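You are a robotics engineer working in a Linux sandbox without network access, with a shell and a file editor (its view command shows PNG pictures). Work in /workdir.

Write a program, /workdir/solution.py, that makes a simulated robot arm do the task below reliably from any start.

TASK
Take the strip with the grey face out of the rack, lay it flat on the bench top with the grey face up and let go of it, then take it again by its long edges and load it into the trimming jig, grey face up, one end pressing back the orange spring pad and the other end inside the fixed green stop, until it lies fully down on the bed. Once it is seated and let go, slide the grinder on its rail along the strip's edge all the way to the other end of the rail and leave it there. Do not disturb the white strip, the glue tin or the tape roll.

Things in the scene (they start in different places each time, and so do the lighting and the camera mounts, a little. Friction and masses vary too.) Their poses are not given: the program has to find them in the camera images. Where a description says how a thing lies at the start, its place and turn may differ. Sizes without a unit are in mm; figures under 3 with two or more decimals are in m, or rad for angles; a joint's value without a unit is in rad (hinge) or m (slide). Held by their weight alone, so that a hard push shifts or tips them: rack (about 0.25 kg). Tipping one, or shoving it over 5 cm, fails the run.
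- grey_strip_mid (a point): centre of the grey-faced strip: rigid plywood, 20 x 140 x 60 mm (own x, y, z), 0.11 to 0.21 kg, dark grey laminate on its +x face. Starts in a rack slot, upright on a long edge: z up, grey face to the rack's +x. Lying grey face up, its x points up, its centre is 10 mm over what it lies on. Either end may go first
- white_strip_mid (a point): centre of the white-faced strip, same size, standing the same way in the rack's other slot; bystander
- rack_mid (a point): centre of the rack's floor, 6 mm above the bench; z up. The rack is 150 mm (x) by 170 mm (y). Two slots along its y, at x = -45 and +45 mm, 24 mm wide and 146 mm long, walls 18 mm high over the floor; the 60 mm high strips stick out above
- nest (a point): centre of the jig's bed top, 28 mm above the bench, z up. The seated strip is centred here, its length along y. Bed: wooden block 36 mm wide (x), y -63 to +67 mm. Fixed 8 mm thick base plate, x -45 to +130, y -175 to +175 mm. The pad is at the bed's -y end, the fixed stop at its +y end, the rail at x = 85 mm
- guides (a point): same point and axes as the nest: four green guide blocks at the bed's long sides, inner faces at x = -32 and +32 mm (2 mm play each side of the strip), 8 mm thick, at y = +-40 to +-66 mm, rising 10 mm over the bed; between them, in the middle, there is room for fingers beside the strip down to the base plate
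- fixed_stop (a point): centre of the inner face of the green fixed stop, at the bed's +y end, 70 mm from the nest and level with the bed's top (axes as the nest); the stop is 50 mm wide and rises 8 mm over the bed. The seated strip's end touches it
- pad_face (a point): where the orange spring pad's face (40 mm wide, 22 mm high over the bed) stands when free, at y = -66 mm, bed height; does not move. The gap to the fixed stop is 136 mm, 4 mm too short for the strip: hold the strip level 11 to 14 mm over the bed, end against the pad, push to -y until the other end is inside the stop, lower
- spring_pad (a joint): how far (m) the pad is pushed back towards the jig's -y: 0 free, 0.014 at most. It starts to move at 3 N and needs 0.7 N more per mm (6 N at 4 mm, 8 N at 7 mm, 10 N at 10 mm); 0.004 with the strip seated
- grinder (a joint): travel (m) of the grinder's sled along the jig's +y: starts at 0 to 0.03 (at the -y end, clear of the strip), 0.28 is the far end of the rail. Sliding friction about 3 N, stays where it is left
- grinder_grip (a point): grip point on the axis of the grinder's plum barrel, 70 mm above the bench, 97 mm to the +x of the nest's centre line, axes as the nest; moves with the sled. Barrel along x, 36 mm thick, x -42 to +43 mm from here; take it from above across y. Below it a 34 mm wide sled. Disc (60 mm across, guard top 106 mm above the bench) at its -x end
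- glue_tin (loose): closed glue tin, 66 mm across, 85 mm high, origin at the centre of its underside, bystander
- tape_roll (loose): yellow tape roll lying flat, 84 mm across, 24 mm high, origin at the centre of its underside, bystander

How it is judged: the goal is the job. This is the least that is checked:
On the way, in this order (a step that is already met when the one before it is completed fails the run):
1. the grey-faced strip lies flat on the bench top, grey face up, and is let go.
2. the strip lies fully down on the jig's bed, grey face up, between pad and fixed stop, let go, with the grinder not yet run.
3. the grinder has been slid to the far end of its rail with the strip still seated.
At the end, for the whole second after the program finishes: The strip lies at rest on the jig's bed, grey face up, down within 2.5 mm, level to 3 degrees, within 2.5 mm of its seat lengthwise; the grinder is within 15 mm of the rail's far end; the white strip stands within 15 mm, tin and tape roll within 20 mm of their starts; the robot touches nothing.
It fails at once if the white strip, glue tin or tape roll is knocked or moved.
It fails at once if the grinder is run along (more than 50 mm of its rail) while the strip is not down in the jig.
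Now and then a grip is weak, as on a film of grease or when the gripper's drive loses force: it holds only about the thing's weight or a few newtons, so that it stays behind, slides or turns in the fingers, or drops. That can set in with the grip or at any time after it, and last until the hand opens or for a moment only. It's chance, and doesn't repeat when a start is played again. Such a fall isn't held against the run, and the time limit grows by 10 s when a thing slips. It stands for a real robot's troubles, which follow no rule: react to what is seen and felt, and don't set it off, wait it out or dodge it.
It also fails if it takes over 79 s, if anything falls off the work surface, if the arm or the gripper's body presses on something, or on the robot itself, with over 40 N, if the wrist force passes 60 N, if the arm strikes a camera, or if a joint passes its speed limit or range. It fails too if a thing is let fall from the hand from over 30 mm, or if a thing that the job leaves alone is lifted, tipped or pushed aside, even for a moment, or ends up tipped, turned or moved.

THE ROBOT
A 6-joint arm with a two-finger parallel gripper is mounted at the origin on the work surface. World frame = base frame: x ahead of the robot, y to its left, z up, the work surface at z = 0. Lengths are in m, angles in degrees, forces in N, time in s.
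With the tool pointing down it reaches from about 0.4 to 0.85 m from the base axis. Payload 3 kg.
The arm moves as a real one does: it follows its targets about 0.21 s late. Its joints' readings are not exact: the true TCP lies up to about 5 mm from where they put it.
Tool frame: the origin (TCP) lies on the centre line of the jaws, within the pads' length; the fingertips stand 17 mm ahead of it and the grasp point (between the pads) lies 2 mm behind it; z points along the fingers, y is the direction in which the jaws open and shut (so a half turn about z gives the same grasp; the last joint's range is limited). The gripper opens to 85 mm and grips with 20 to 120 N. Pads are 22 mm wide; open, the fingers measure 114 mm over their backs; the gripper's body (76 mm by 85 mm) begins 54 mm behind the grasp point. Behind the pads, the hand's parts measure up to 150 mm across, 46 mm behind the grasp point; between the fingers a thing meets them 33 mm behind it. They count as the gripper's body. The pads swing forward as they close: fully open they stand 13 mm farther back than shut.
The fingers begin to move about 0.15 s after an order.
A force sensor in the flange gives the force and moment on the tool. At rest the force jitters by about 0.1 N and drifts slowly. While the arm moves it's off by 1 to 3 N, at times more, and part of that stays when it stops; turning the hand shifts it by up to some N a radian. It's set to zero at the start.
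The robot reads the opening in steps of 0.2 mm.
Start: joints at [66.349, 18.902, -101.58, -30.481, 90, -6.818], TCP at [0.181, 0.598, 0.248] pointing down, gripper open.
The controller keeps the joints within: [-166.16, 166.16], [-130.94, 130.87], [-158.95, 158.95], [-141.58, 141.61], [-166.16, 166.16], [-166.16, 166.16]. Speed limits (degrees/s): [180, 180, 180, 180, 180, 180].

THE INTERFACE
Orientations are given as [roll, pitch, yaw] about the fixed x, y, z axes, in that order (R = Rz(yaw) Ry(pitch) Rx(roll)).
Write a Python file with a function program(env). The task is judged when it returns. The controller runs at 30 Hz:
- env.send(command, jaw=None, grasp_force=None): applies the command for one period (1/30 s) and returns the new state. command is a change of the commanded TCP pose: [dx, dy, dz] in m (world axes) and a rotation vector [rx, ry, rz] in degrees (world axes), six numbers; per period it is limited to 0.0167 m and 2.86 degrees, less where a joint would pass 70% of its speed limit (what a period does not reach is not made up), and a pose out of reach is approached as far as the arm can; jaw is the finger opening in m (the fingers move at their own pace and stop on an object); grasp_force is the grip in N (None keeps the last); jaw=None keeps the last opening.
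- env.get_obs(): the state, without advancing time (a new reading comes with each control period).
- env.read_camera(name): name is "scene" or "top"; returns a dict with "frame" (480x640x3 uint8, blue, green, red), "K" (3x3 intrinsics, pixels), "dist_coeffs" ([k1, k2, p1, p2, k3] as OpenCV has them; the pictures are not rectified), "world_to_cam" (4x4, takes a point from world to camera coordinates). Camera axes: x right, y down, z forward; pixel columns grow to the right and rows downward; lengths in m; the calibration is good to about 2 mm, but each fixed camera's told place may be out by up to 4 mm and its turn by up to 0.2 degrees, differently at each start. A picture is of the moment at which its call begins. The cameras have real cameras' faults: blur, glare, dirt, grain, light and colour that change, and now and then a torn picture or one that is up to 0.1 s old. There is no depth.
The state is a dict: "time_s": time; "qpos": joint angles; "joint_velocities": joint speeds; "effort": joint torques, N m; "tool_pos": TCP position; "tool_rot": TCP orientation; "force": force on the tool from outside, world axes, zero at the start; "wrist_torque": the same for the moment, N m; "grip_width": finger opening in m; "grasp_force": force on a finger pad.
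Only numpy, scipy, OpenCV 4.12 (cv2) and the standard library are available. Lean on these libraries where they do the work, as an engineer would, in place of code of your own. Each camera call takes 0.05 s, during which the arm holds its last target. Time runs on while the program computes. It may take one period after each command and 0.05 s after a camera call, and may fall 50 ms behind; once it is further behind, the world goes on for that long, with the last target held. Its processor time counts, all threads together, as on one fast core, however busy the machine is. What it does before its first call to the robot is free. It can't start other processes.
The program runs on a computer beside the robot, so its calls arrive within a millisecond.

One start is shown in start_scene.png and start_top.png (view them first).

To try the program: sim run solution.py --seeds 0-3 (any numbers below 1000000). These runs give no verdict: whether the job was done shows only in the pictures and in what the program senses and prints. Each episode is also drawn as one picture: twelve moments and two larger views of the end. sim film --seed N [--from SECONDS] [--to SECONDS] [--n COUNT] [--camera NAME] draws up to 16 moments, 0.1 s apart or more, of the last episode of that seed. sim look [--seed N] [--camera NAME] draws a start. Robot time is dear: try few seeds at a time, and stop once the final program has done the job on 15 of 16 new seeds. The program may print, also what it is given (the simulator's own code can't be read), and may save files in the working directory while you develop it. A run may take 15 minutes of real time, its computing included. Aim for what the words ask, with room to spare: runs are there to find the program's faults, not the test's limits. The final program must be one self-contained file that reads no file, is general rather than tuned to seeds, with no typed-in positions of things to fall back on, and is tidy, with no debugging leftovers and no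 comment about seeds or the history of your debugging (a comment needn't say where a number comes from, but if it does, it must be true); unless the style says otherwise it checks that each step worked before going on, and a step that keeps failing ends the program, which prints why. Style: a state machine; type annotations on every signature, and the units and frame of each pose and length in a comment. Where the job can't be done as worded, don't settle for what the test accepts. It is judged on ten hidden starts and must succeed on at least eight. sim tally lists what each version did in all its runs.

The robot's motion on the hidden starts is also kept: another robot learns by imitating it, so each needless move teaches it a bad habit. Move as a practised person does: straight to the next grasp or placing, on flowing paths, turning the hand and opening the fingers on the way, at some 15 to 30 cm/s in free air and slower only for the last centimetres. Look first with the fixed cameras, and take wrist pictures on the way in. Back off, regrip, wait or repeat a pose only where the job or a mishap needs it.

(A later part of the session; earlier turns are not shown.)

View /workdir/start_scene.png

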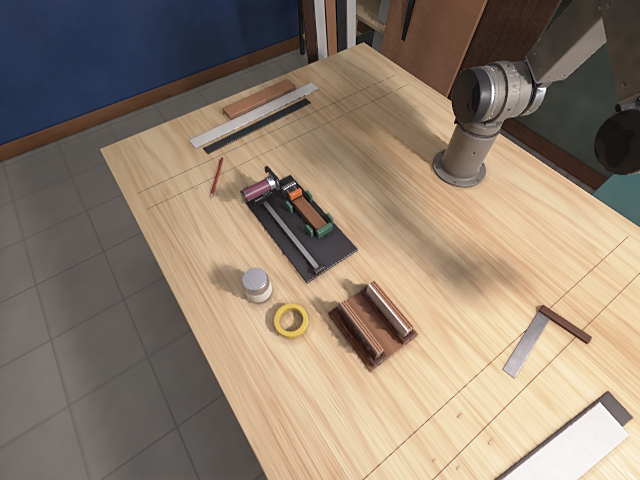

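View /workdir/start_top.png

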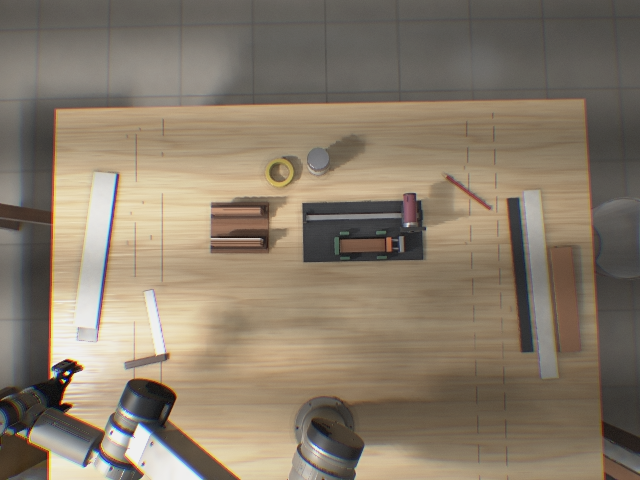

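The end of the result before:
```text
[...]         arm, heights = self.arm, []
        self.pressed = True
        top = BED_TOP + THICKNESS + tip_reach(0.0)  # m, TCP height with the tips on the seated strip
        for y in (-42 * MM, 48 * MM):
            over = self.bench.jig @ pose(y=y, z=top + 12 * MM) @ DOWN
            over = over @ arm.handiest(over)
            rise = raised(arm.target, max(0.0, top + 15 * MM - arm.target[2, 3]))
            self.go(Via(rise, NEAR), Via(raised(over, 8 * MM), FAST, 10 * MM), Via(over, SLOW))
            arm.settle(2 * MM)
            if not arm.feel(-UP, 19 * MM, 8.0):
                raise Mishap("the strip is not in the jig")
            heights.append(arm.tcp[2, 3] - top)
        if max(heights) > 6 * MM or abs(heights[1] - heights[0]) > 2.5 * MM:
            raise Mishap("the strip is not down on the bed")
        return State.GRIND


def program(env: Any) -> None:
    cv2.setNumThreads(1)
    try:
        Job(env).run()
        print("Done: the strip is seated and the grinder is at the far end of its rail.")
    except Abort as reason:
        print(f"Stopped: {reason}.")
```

```bash
cd /workdir && sim run solution.py --seeds 100-103
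```

```text
seed 100: ran (22.83 s, 0.35 s of it while the program computed)
  peaks (forces smoothed over 0.04 s; joint_speed as a share of its limit): {'wrist_N': 21.98, 'joint_speed': 0.52}
  printed:
    Done: the strip is seated and the grinder is at the far end of its rail.
seed 101: ran (23.87 s, 0.36 s of it while the program computed)
  peaks (forces smoothed over 0.04 s; joint_speed as a share of its limit): {'wrist_N': 19.63, 'joint_speed': 0.47}
  printed:
    Done: the strip is seated and the grinder is at the far end of its rail.
seed 102: ran (22.83 s, 0.15 s of it while the program computed)
  peaks (forces smoothed over 0.04 s; joint_speed as a share of its limit): {'wrist_N': 28.79, 'joint_speed': 0.55}
  printed:
    Done: the strip is seated and the grinder is at the far end of its rail.
seed 103: ran (22.86 s, 0.38 s of it while the program computed)
  peaks (forces smoothed over 0.04 s; joint_speed as a share of its limit): {'wrist_N': 20.44, 'joint_speed': 0.44}
  printed:
    Done: the strip is seated and the grinder is at the far end of its rail.
seed 100 drawn, picture: /workdir/pics/film_72_100.png
seed 101 drawn, picture: /workdir/pics/film_72_101.png
seed 102 drawn, picture: /workdir/pics/film_72_102.png
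seed 103 drawn, picture: /workdir/pics/film_72_103.png
4 run
```

View /workdir/pics/film_72_100.png

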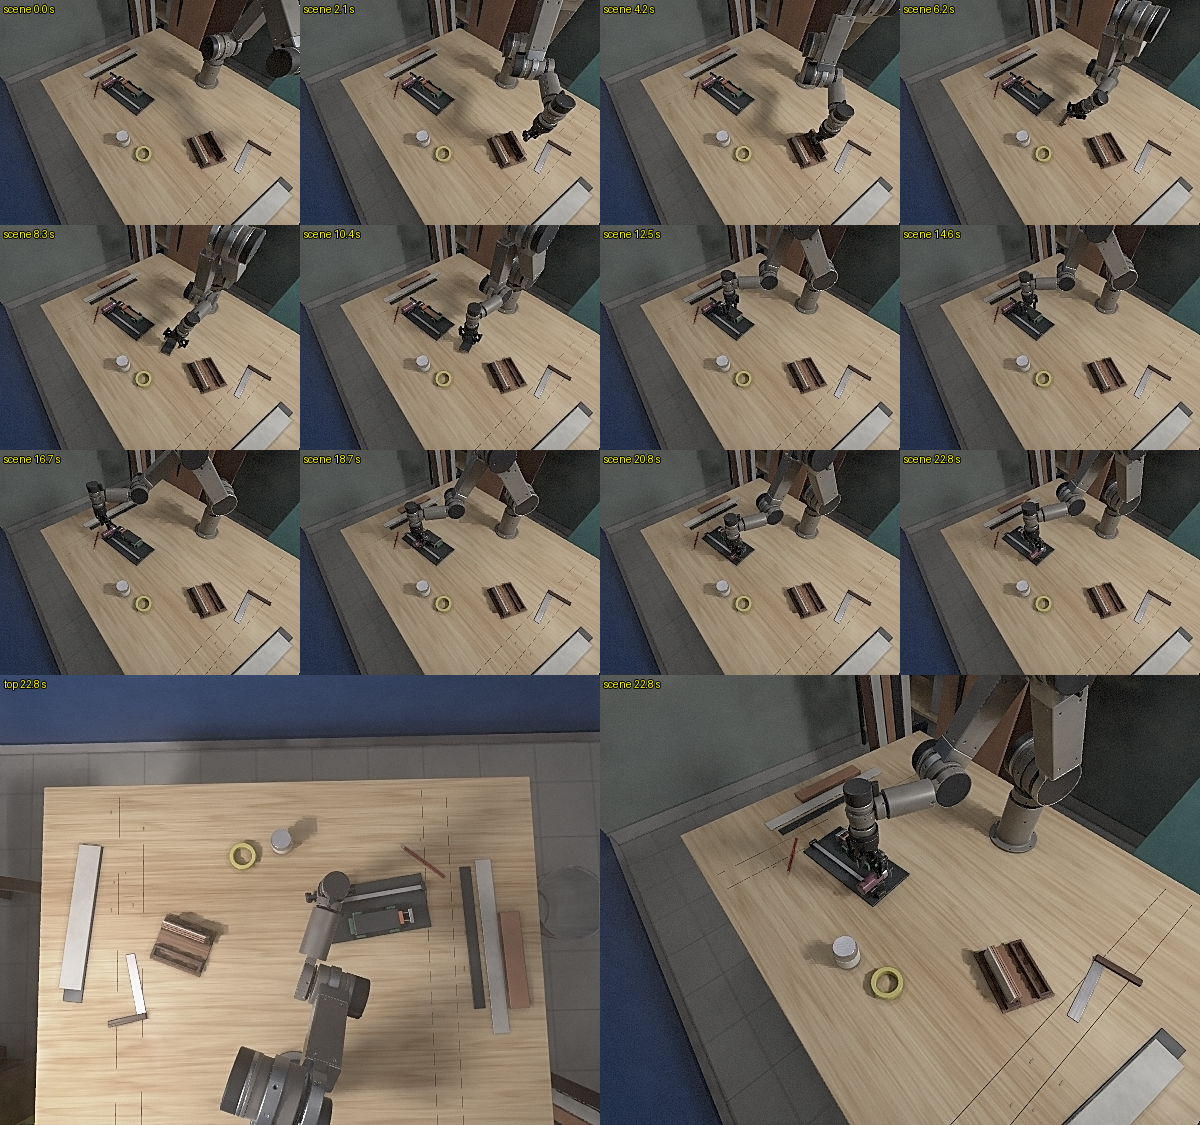

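```bash
cd /workdir && sim run solution.py --seeds 104-107 | grep -v drawn
```

```text
seed 104: ran (23.07 s, 0.19 s of it while the program computed)
  peaks (forces smoothed over 0.04 s; joint_speed as a share of its limit): {'wrist_N': 21.02, 'joint_speed': 0.55}
  printed:
    Done: the strip is seated and the grinder is at the far end of its rail.
seed 105: ran (22.48 s, 0.17 s of it while the program computed)
  peaks (forces smoothed over 0.04 s; joint_speed as a share of its limit): {'wrist_N': 22.04, 'joint_speed': 0.55}
  printed:
    Done: the strip is seated and the grinder is at the far end of its rail.
seed 106: ran (22.3 s, 0.18 s of it while the program computed)
  peaks (forces smoothed over 0.04 s; joint_speed as a share of its limit): {'wrist_N': 21.32, 'joint_speed': 0.41}
  printed:
    Done: the strip is seated and the grinder is at the far end of its rail.
seed 107: ran (23.61 s, 0.29 s of it while the program computed)
  peaks (forces smoothed over 0.04 s; joint_speed as a share of its limit): {'wrist_N': 18.63, 'joint_speed': 0.38}
  printed:
    Done: the strip is seated and the grinder is at the far end of its rail.
4 run
```

```bash
cd /workdir && sim run solution.py --seeds 108-111 | grep -v drawn
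```

```text
seed 108: ran (24.67 s, 0.26 s of it while the program computed)
  peaks (forces smoothed over 0.04 s; joint_speed as a share of its limit): {'wrist_N': 22.4, 'joint_speed': 0.37}
  printed:
    Done: the strip is seated and the grinder is at the far end of its rail.
seed 109: ran (22.91 s, 0.23 s of it while the program computed)
  peaks (forces smoothed over 0.04 s; joint_speed as a share of its limit): {'wrist_N': 24.12, 'joint_speed': 0.51}
  printed:
    Done: the strip is seated and the grinder is at the far end of its rail.
seed 110: ran (23.12 s, 0.27 s of it while the program computed)
  peaks (forces smoothed over 0.04 s; joint_speed as a share of its limit): {'wrist_N': 20.95, 'joint_speed': 0.45}
  printed:
    Done: the strip is seated and the grinder is at the far end of its rail.
seed 111: ran (23.06 s, 0.24 s of it while the program computed)
  peaks (forces smoothed over 0.04 s; joint_speed as a share of its limit): {'wrist_N': 21.89, 'joint_speed': 0.38}
  printed:
    Done: the strip is seated and the grinder is at the far end of its rail.
4 run
```

```bash
cd /workdir && sim run solution.py --seeds 112-115 | grep -v drawn; sim tally | tail -12; python3 - <<'E'
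import cv2,glob,numpy as np
ims=[]
for s in range(100,116):
    f=glob.glob(f'/workdir/pics/film_*_{s}.png')[0];im=cv2.imread(f)
    t=cv2.resize(cv2.convertScaleAbs(im[675+150:675+340,280:480],alpha=1.5),None,fx=2,fy=2,interpolation=cv2.INTER_CUBIC)
    cv2.putText(t,str(s),(4,18),0,.6,(0,255,255),2);ims.append(t)
cv2.imwrite('/workdir/pics/a.png',np.vstack([np.hstack(ims[i:i+4]) for i in range(0,16,4)]))
E
```

View /workdir/pics/a.png

```text
seed 112: ran (22.58 s, 0.2 s of it while the program computed)
  peaks (forces smoothed over 0.04 s; joint_speed as a share of its limit): {'wrist_N': 19.72, 'joint_speed': 0.38}
  printed:
    Done: the strip is seated and the grinder is at the far end of its rail.
seed 113: ran (22.79 s, 0.24 s of it while the program computed)
  peaks (forces smoothed over 0.04 s; joint_speed as a share of its limit): {'wrist_N': 21.26, 'joint_speed': 0.57}
  printed:
    Done: the strip is seated and the grinder is at the far end of its rail.
seed 114: ran (23.72 s, 0.28 s of it while the program computed)
  peaks (forces smoothed over 0.04 s; joint_speed as a share of its limit): {'wrist_N': 24.08, 'joint_speed': 0.55}
  printed:
    Done: the strip is seated and the grinder is at the far end of its rail.
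seed 115: ran (23.29 s, 0.21 s of it while the program computed)
  peaks (forces smoothed over 0.04 s; joint_speed as a share of its limit): {'wrist_N': 23.16, 'joint_speed': 0.55}
  printed:
    Done: the strip is seated and the grinder is at the far end of its rail.
4 run
version 10, dev.py: 1 runs, on seeds 18; peak wrist force 24 N, highest fall 0 mm, largest shift of a thing to be left alone 1 mm
version 11, dev.py: 1 runs, on seeds 9; peak wrist force 21 N, highest fall 49 mm, largest shift of a thing to be left alone 2 mm
version 12, dev.py: 1 runs, on seeds 19; peak wrist force 24 N, highest fall 7 mm, largest shift of a thing to be left alone 1 mm
version 13, dev.py: 1 runs, on seeds 20; peak wrist force 35 N, highest fall 2 mm, largest shift of a thing to be left alone 2 mm
version 14, dev.py: 1 runs, on seeds 21; peak wrist force 66 N, highest fall 0 mm, largest shift of a thing to be left alone 0 mm
version 15, dev.py: 1 runs, on seeds 21; peak wrist force 30 N, highest fall 0 mm, largest shift of a thing to be left alone 0 mm
version 16, dev.py: 1 runs, on seeds 22; peak wrist force 15 N, highest fall 12 mm, largest shift of a thing to be left alone 2 mm
version 17, dev.py: 1 runs, on seeds 23; peak wrist force 29 N, highest fall 10 mm, largest shift of a thing to be left alone 1 mm
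version 18, dev.py: 1 runs, on seeds 24; peak wrist force 20 N, highest fall 0 mm, largest shift of a thing to be left alone 2 mm
version 19, dev.py: 1 runs, on seeds 22; peak wrist force 60 N, highest fall 10 mm, largest shift of a thing to be left alone 2 mm
version 20, dev.py: 1 runs, on seeds 22; peak wrist force 20 N, highest fall 10 mm, largest shift of a thing to be left alone 1 mm
version 21, solution.py as it stands: 16 runs, on seeds 100-115; peak wrist force 29 N, highest fall 0 mm, largest shift of a thing to be left alone 3 mm
```

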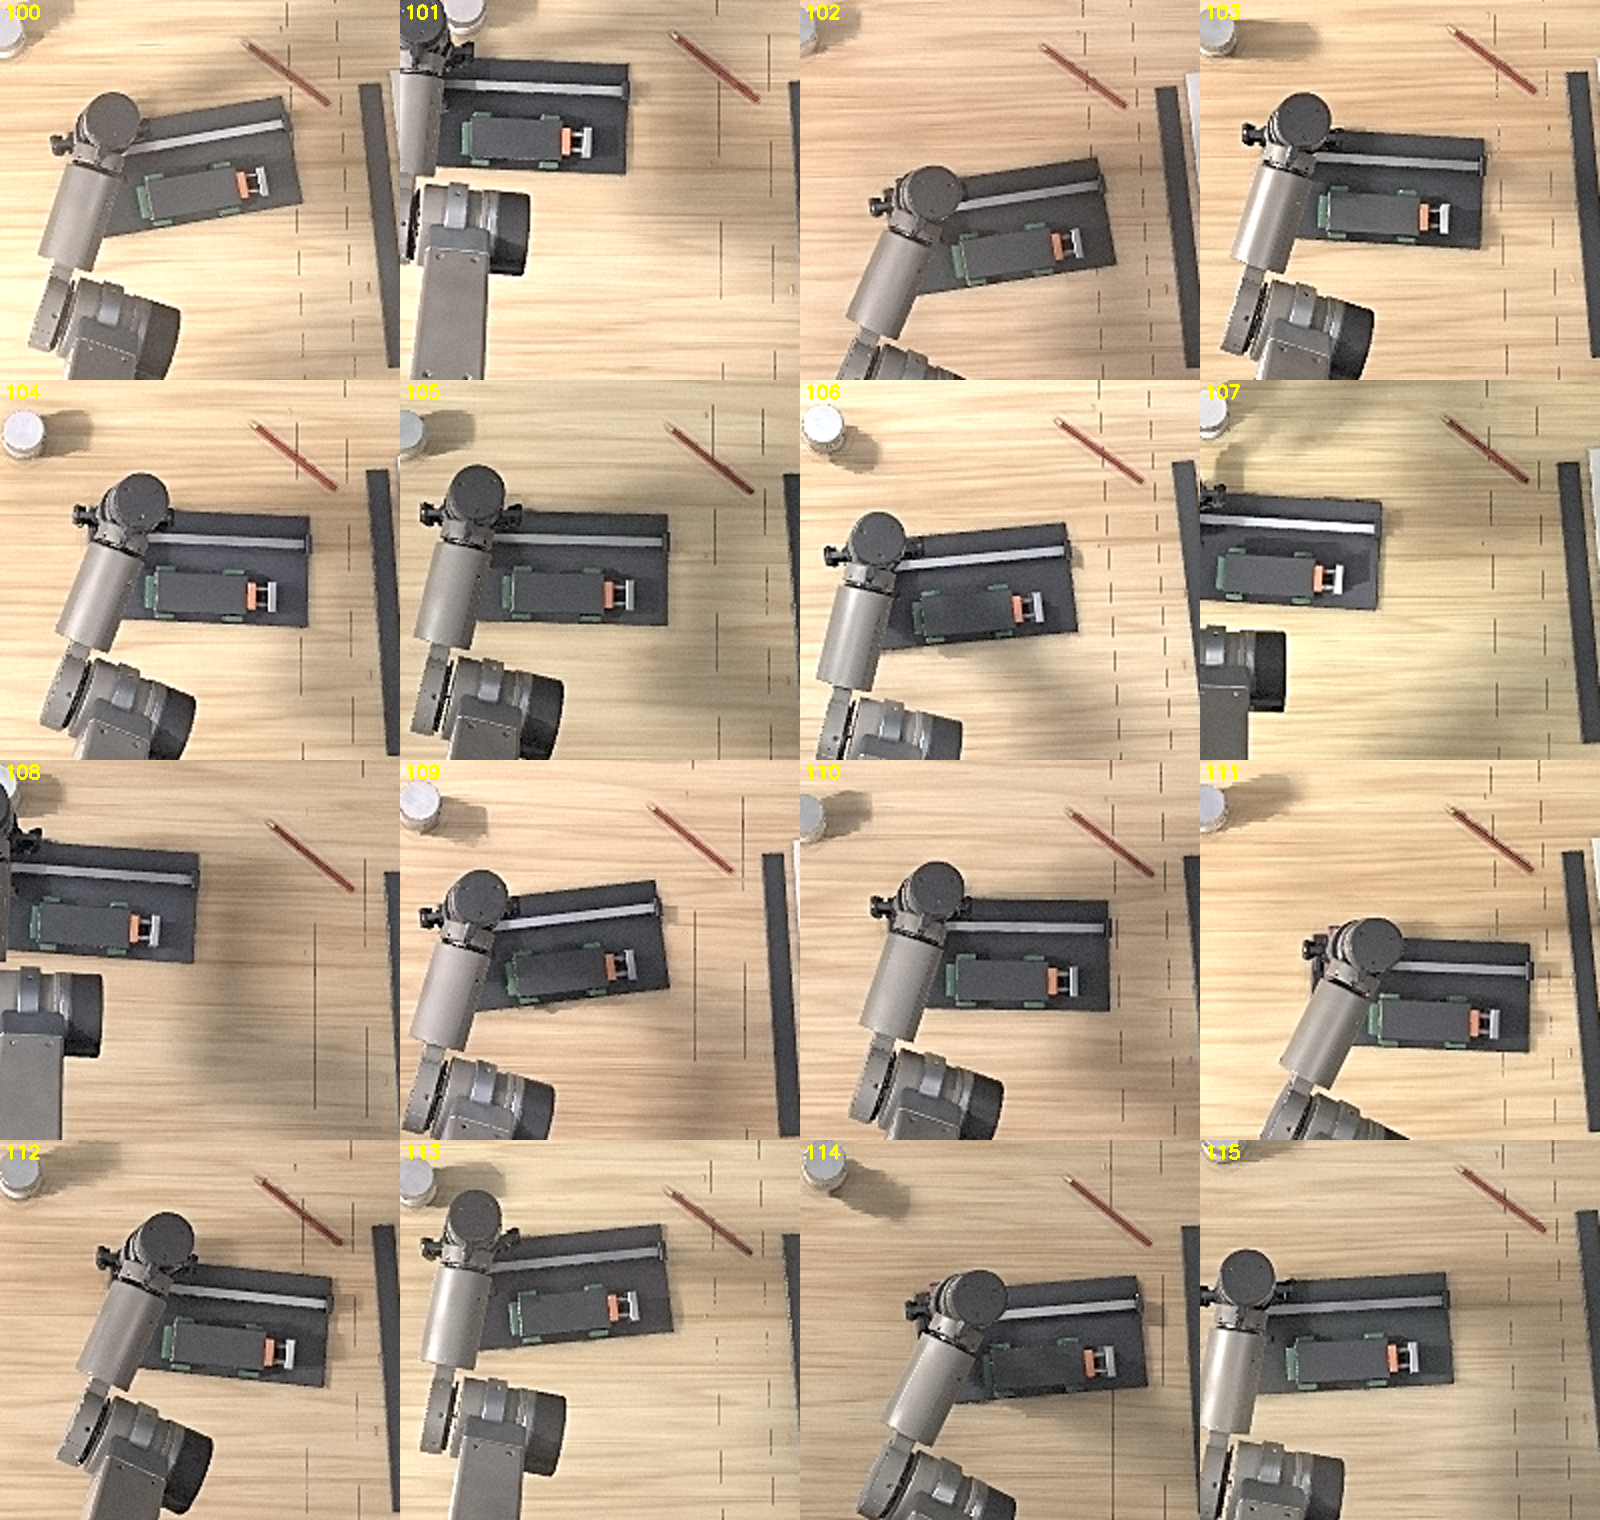

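```bash
cd /workdir && python3 - <<'E'
import cv2,glob,numpy as np
ims=[]
for s in range(100,116):
    f=glob.glob(f'/workdir/pics/film_*_{s}.png')[0];im=cv2.imread(f)
    t=cv2.resize(cv2.convertScaleAbs(im[675+110:675+290,780:980],alpha=1.6),None,fx=2,fy=2,interpolation=cv2.INTER_CUBIC)
    cv2.putText(t,str(s),(4,18),0,.6,(0,255,255),2);ims.append(t)
cv2.imwrite('/workdir/pics/a.png',np.vstack([np.hstack(ims[i:i+4]) for i in range(0,16,4)]))
E
grep -nE "open\(|seed|pickle|TODO|debug" solution.py; wc -l solution.py; mkdir -p dev && for f in *.py *.sh; do [ "$f" != solution.py ] && mv "$f" dev/; done; ls; sim tally | tail -1
```

View /workdir/pics/a.png

```text
1277 solution.py
data
dev
pics
prof
solution.py
start_scene.png
start_top.png
version 21, solution.py as it stands: 16 runs, on seeds 100-115; peak wrist force 29 N, highest fall 0 mm, largest shift of a thing to be left alone 3 mm
```

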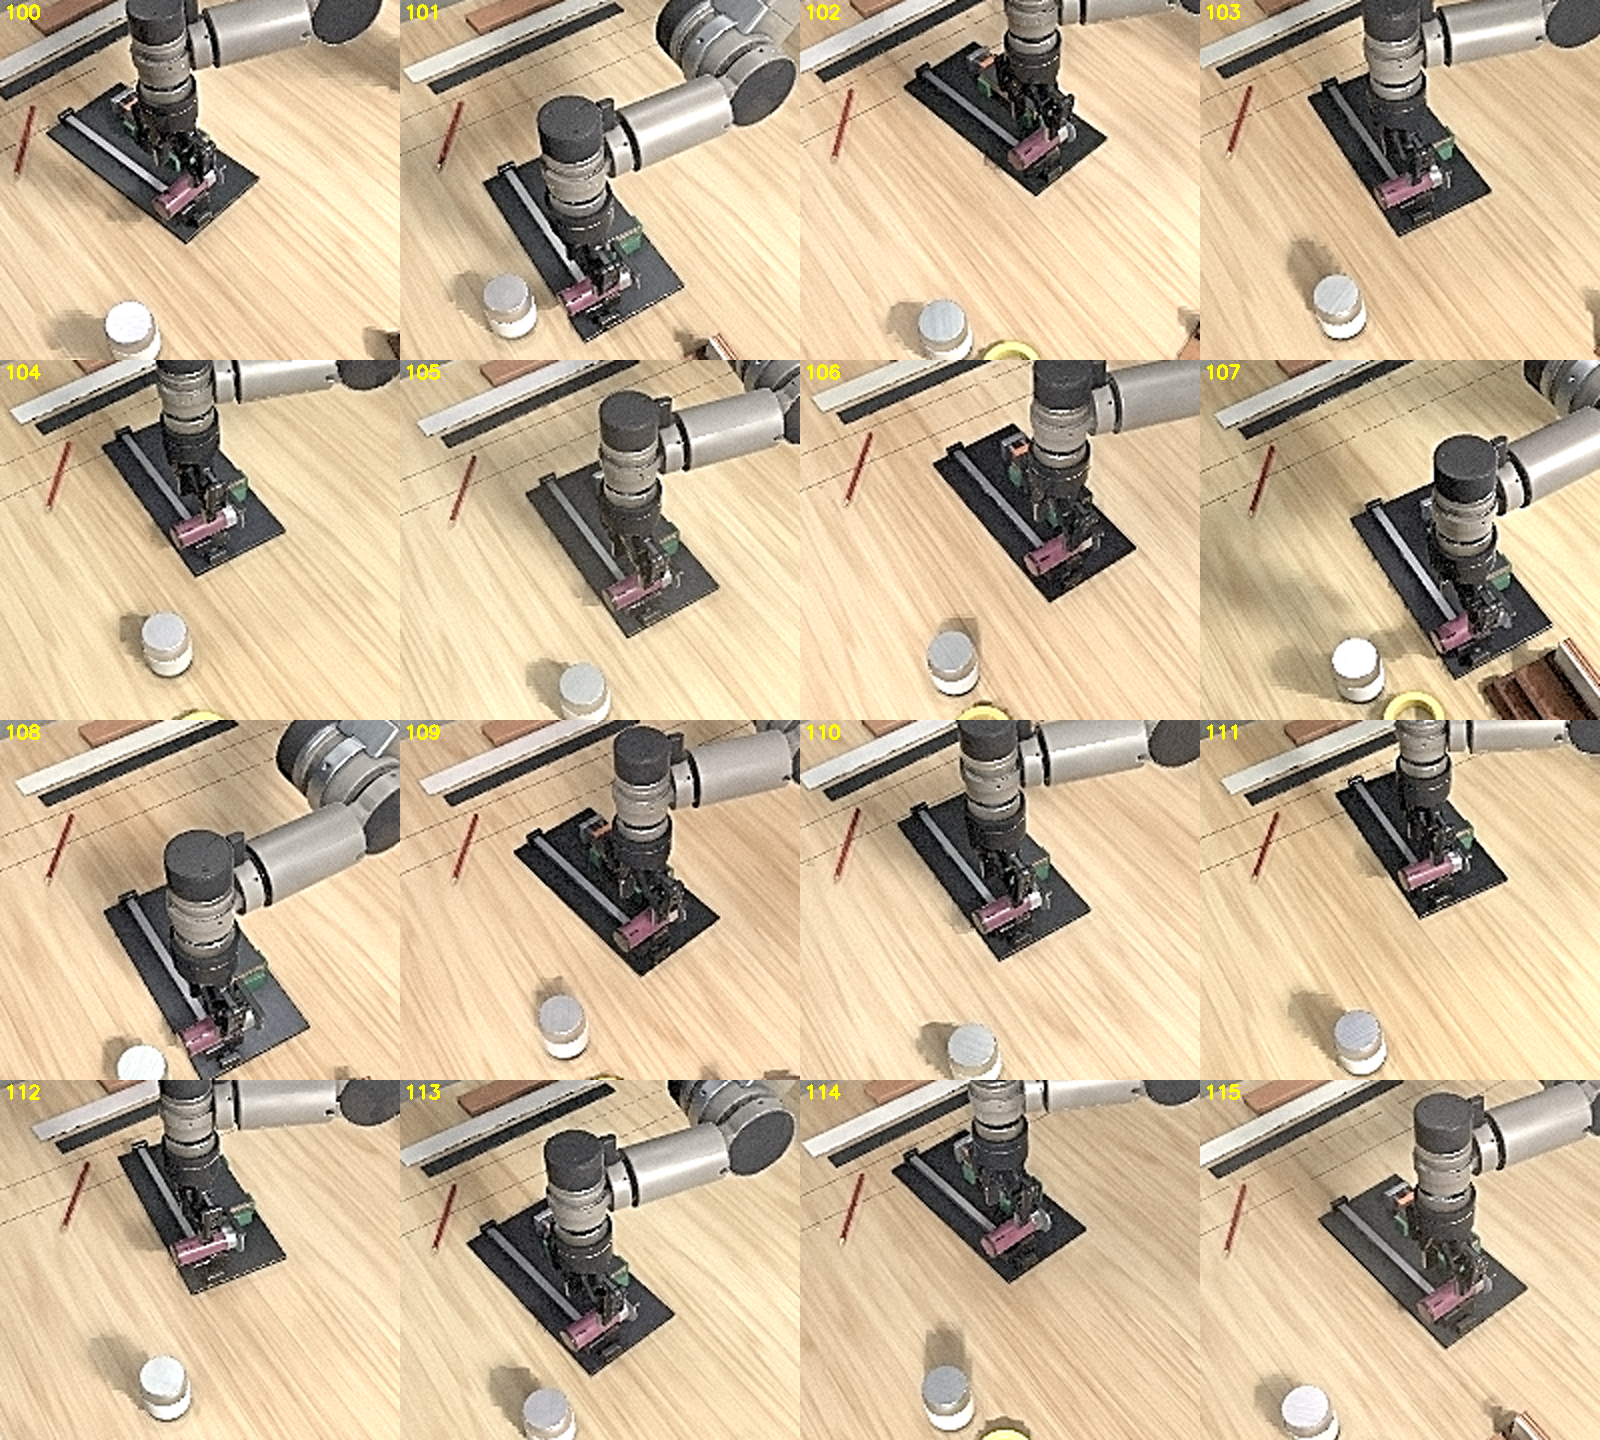

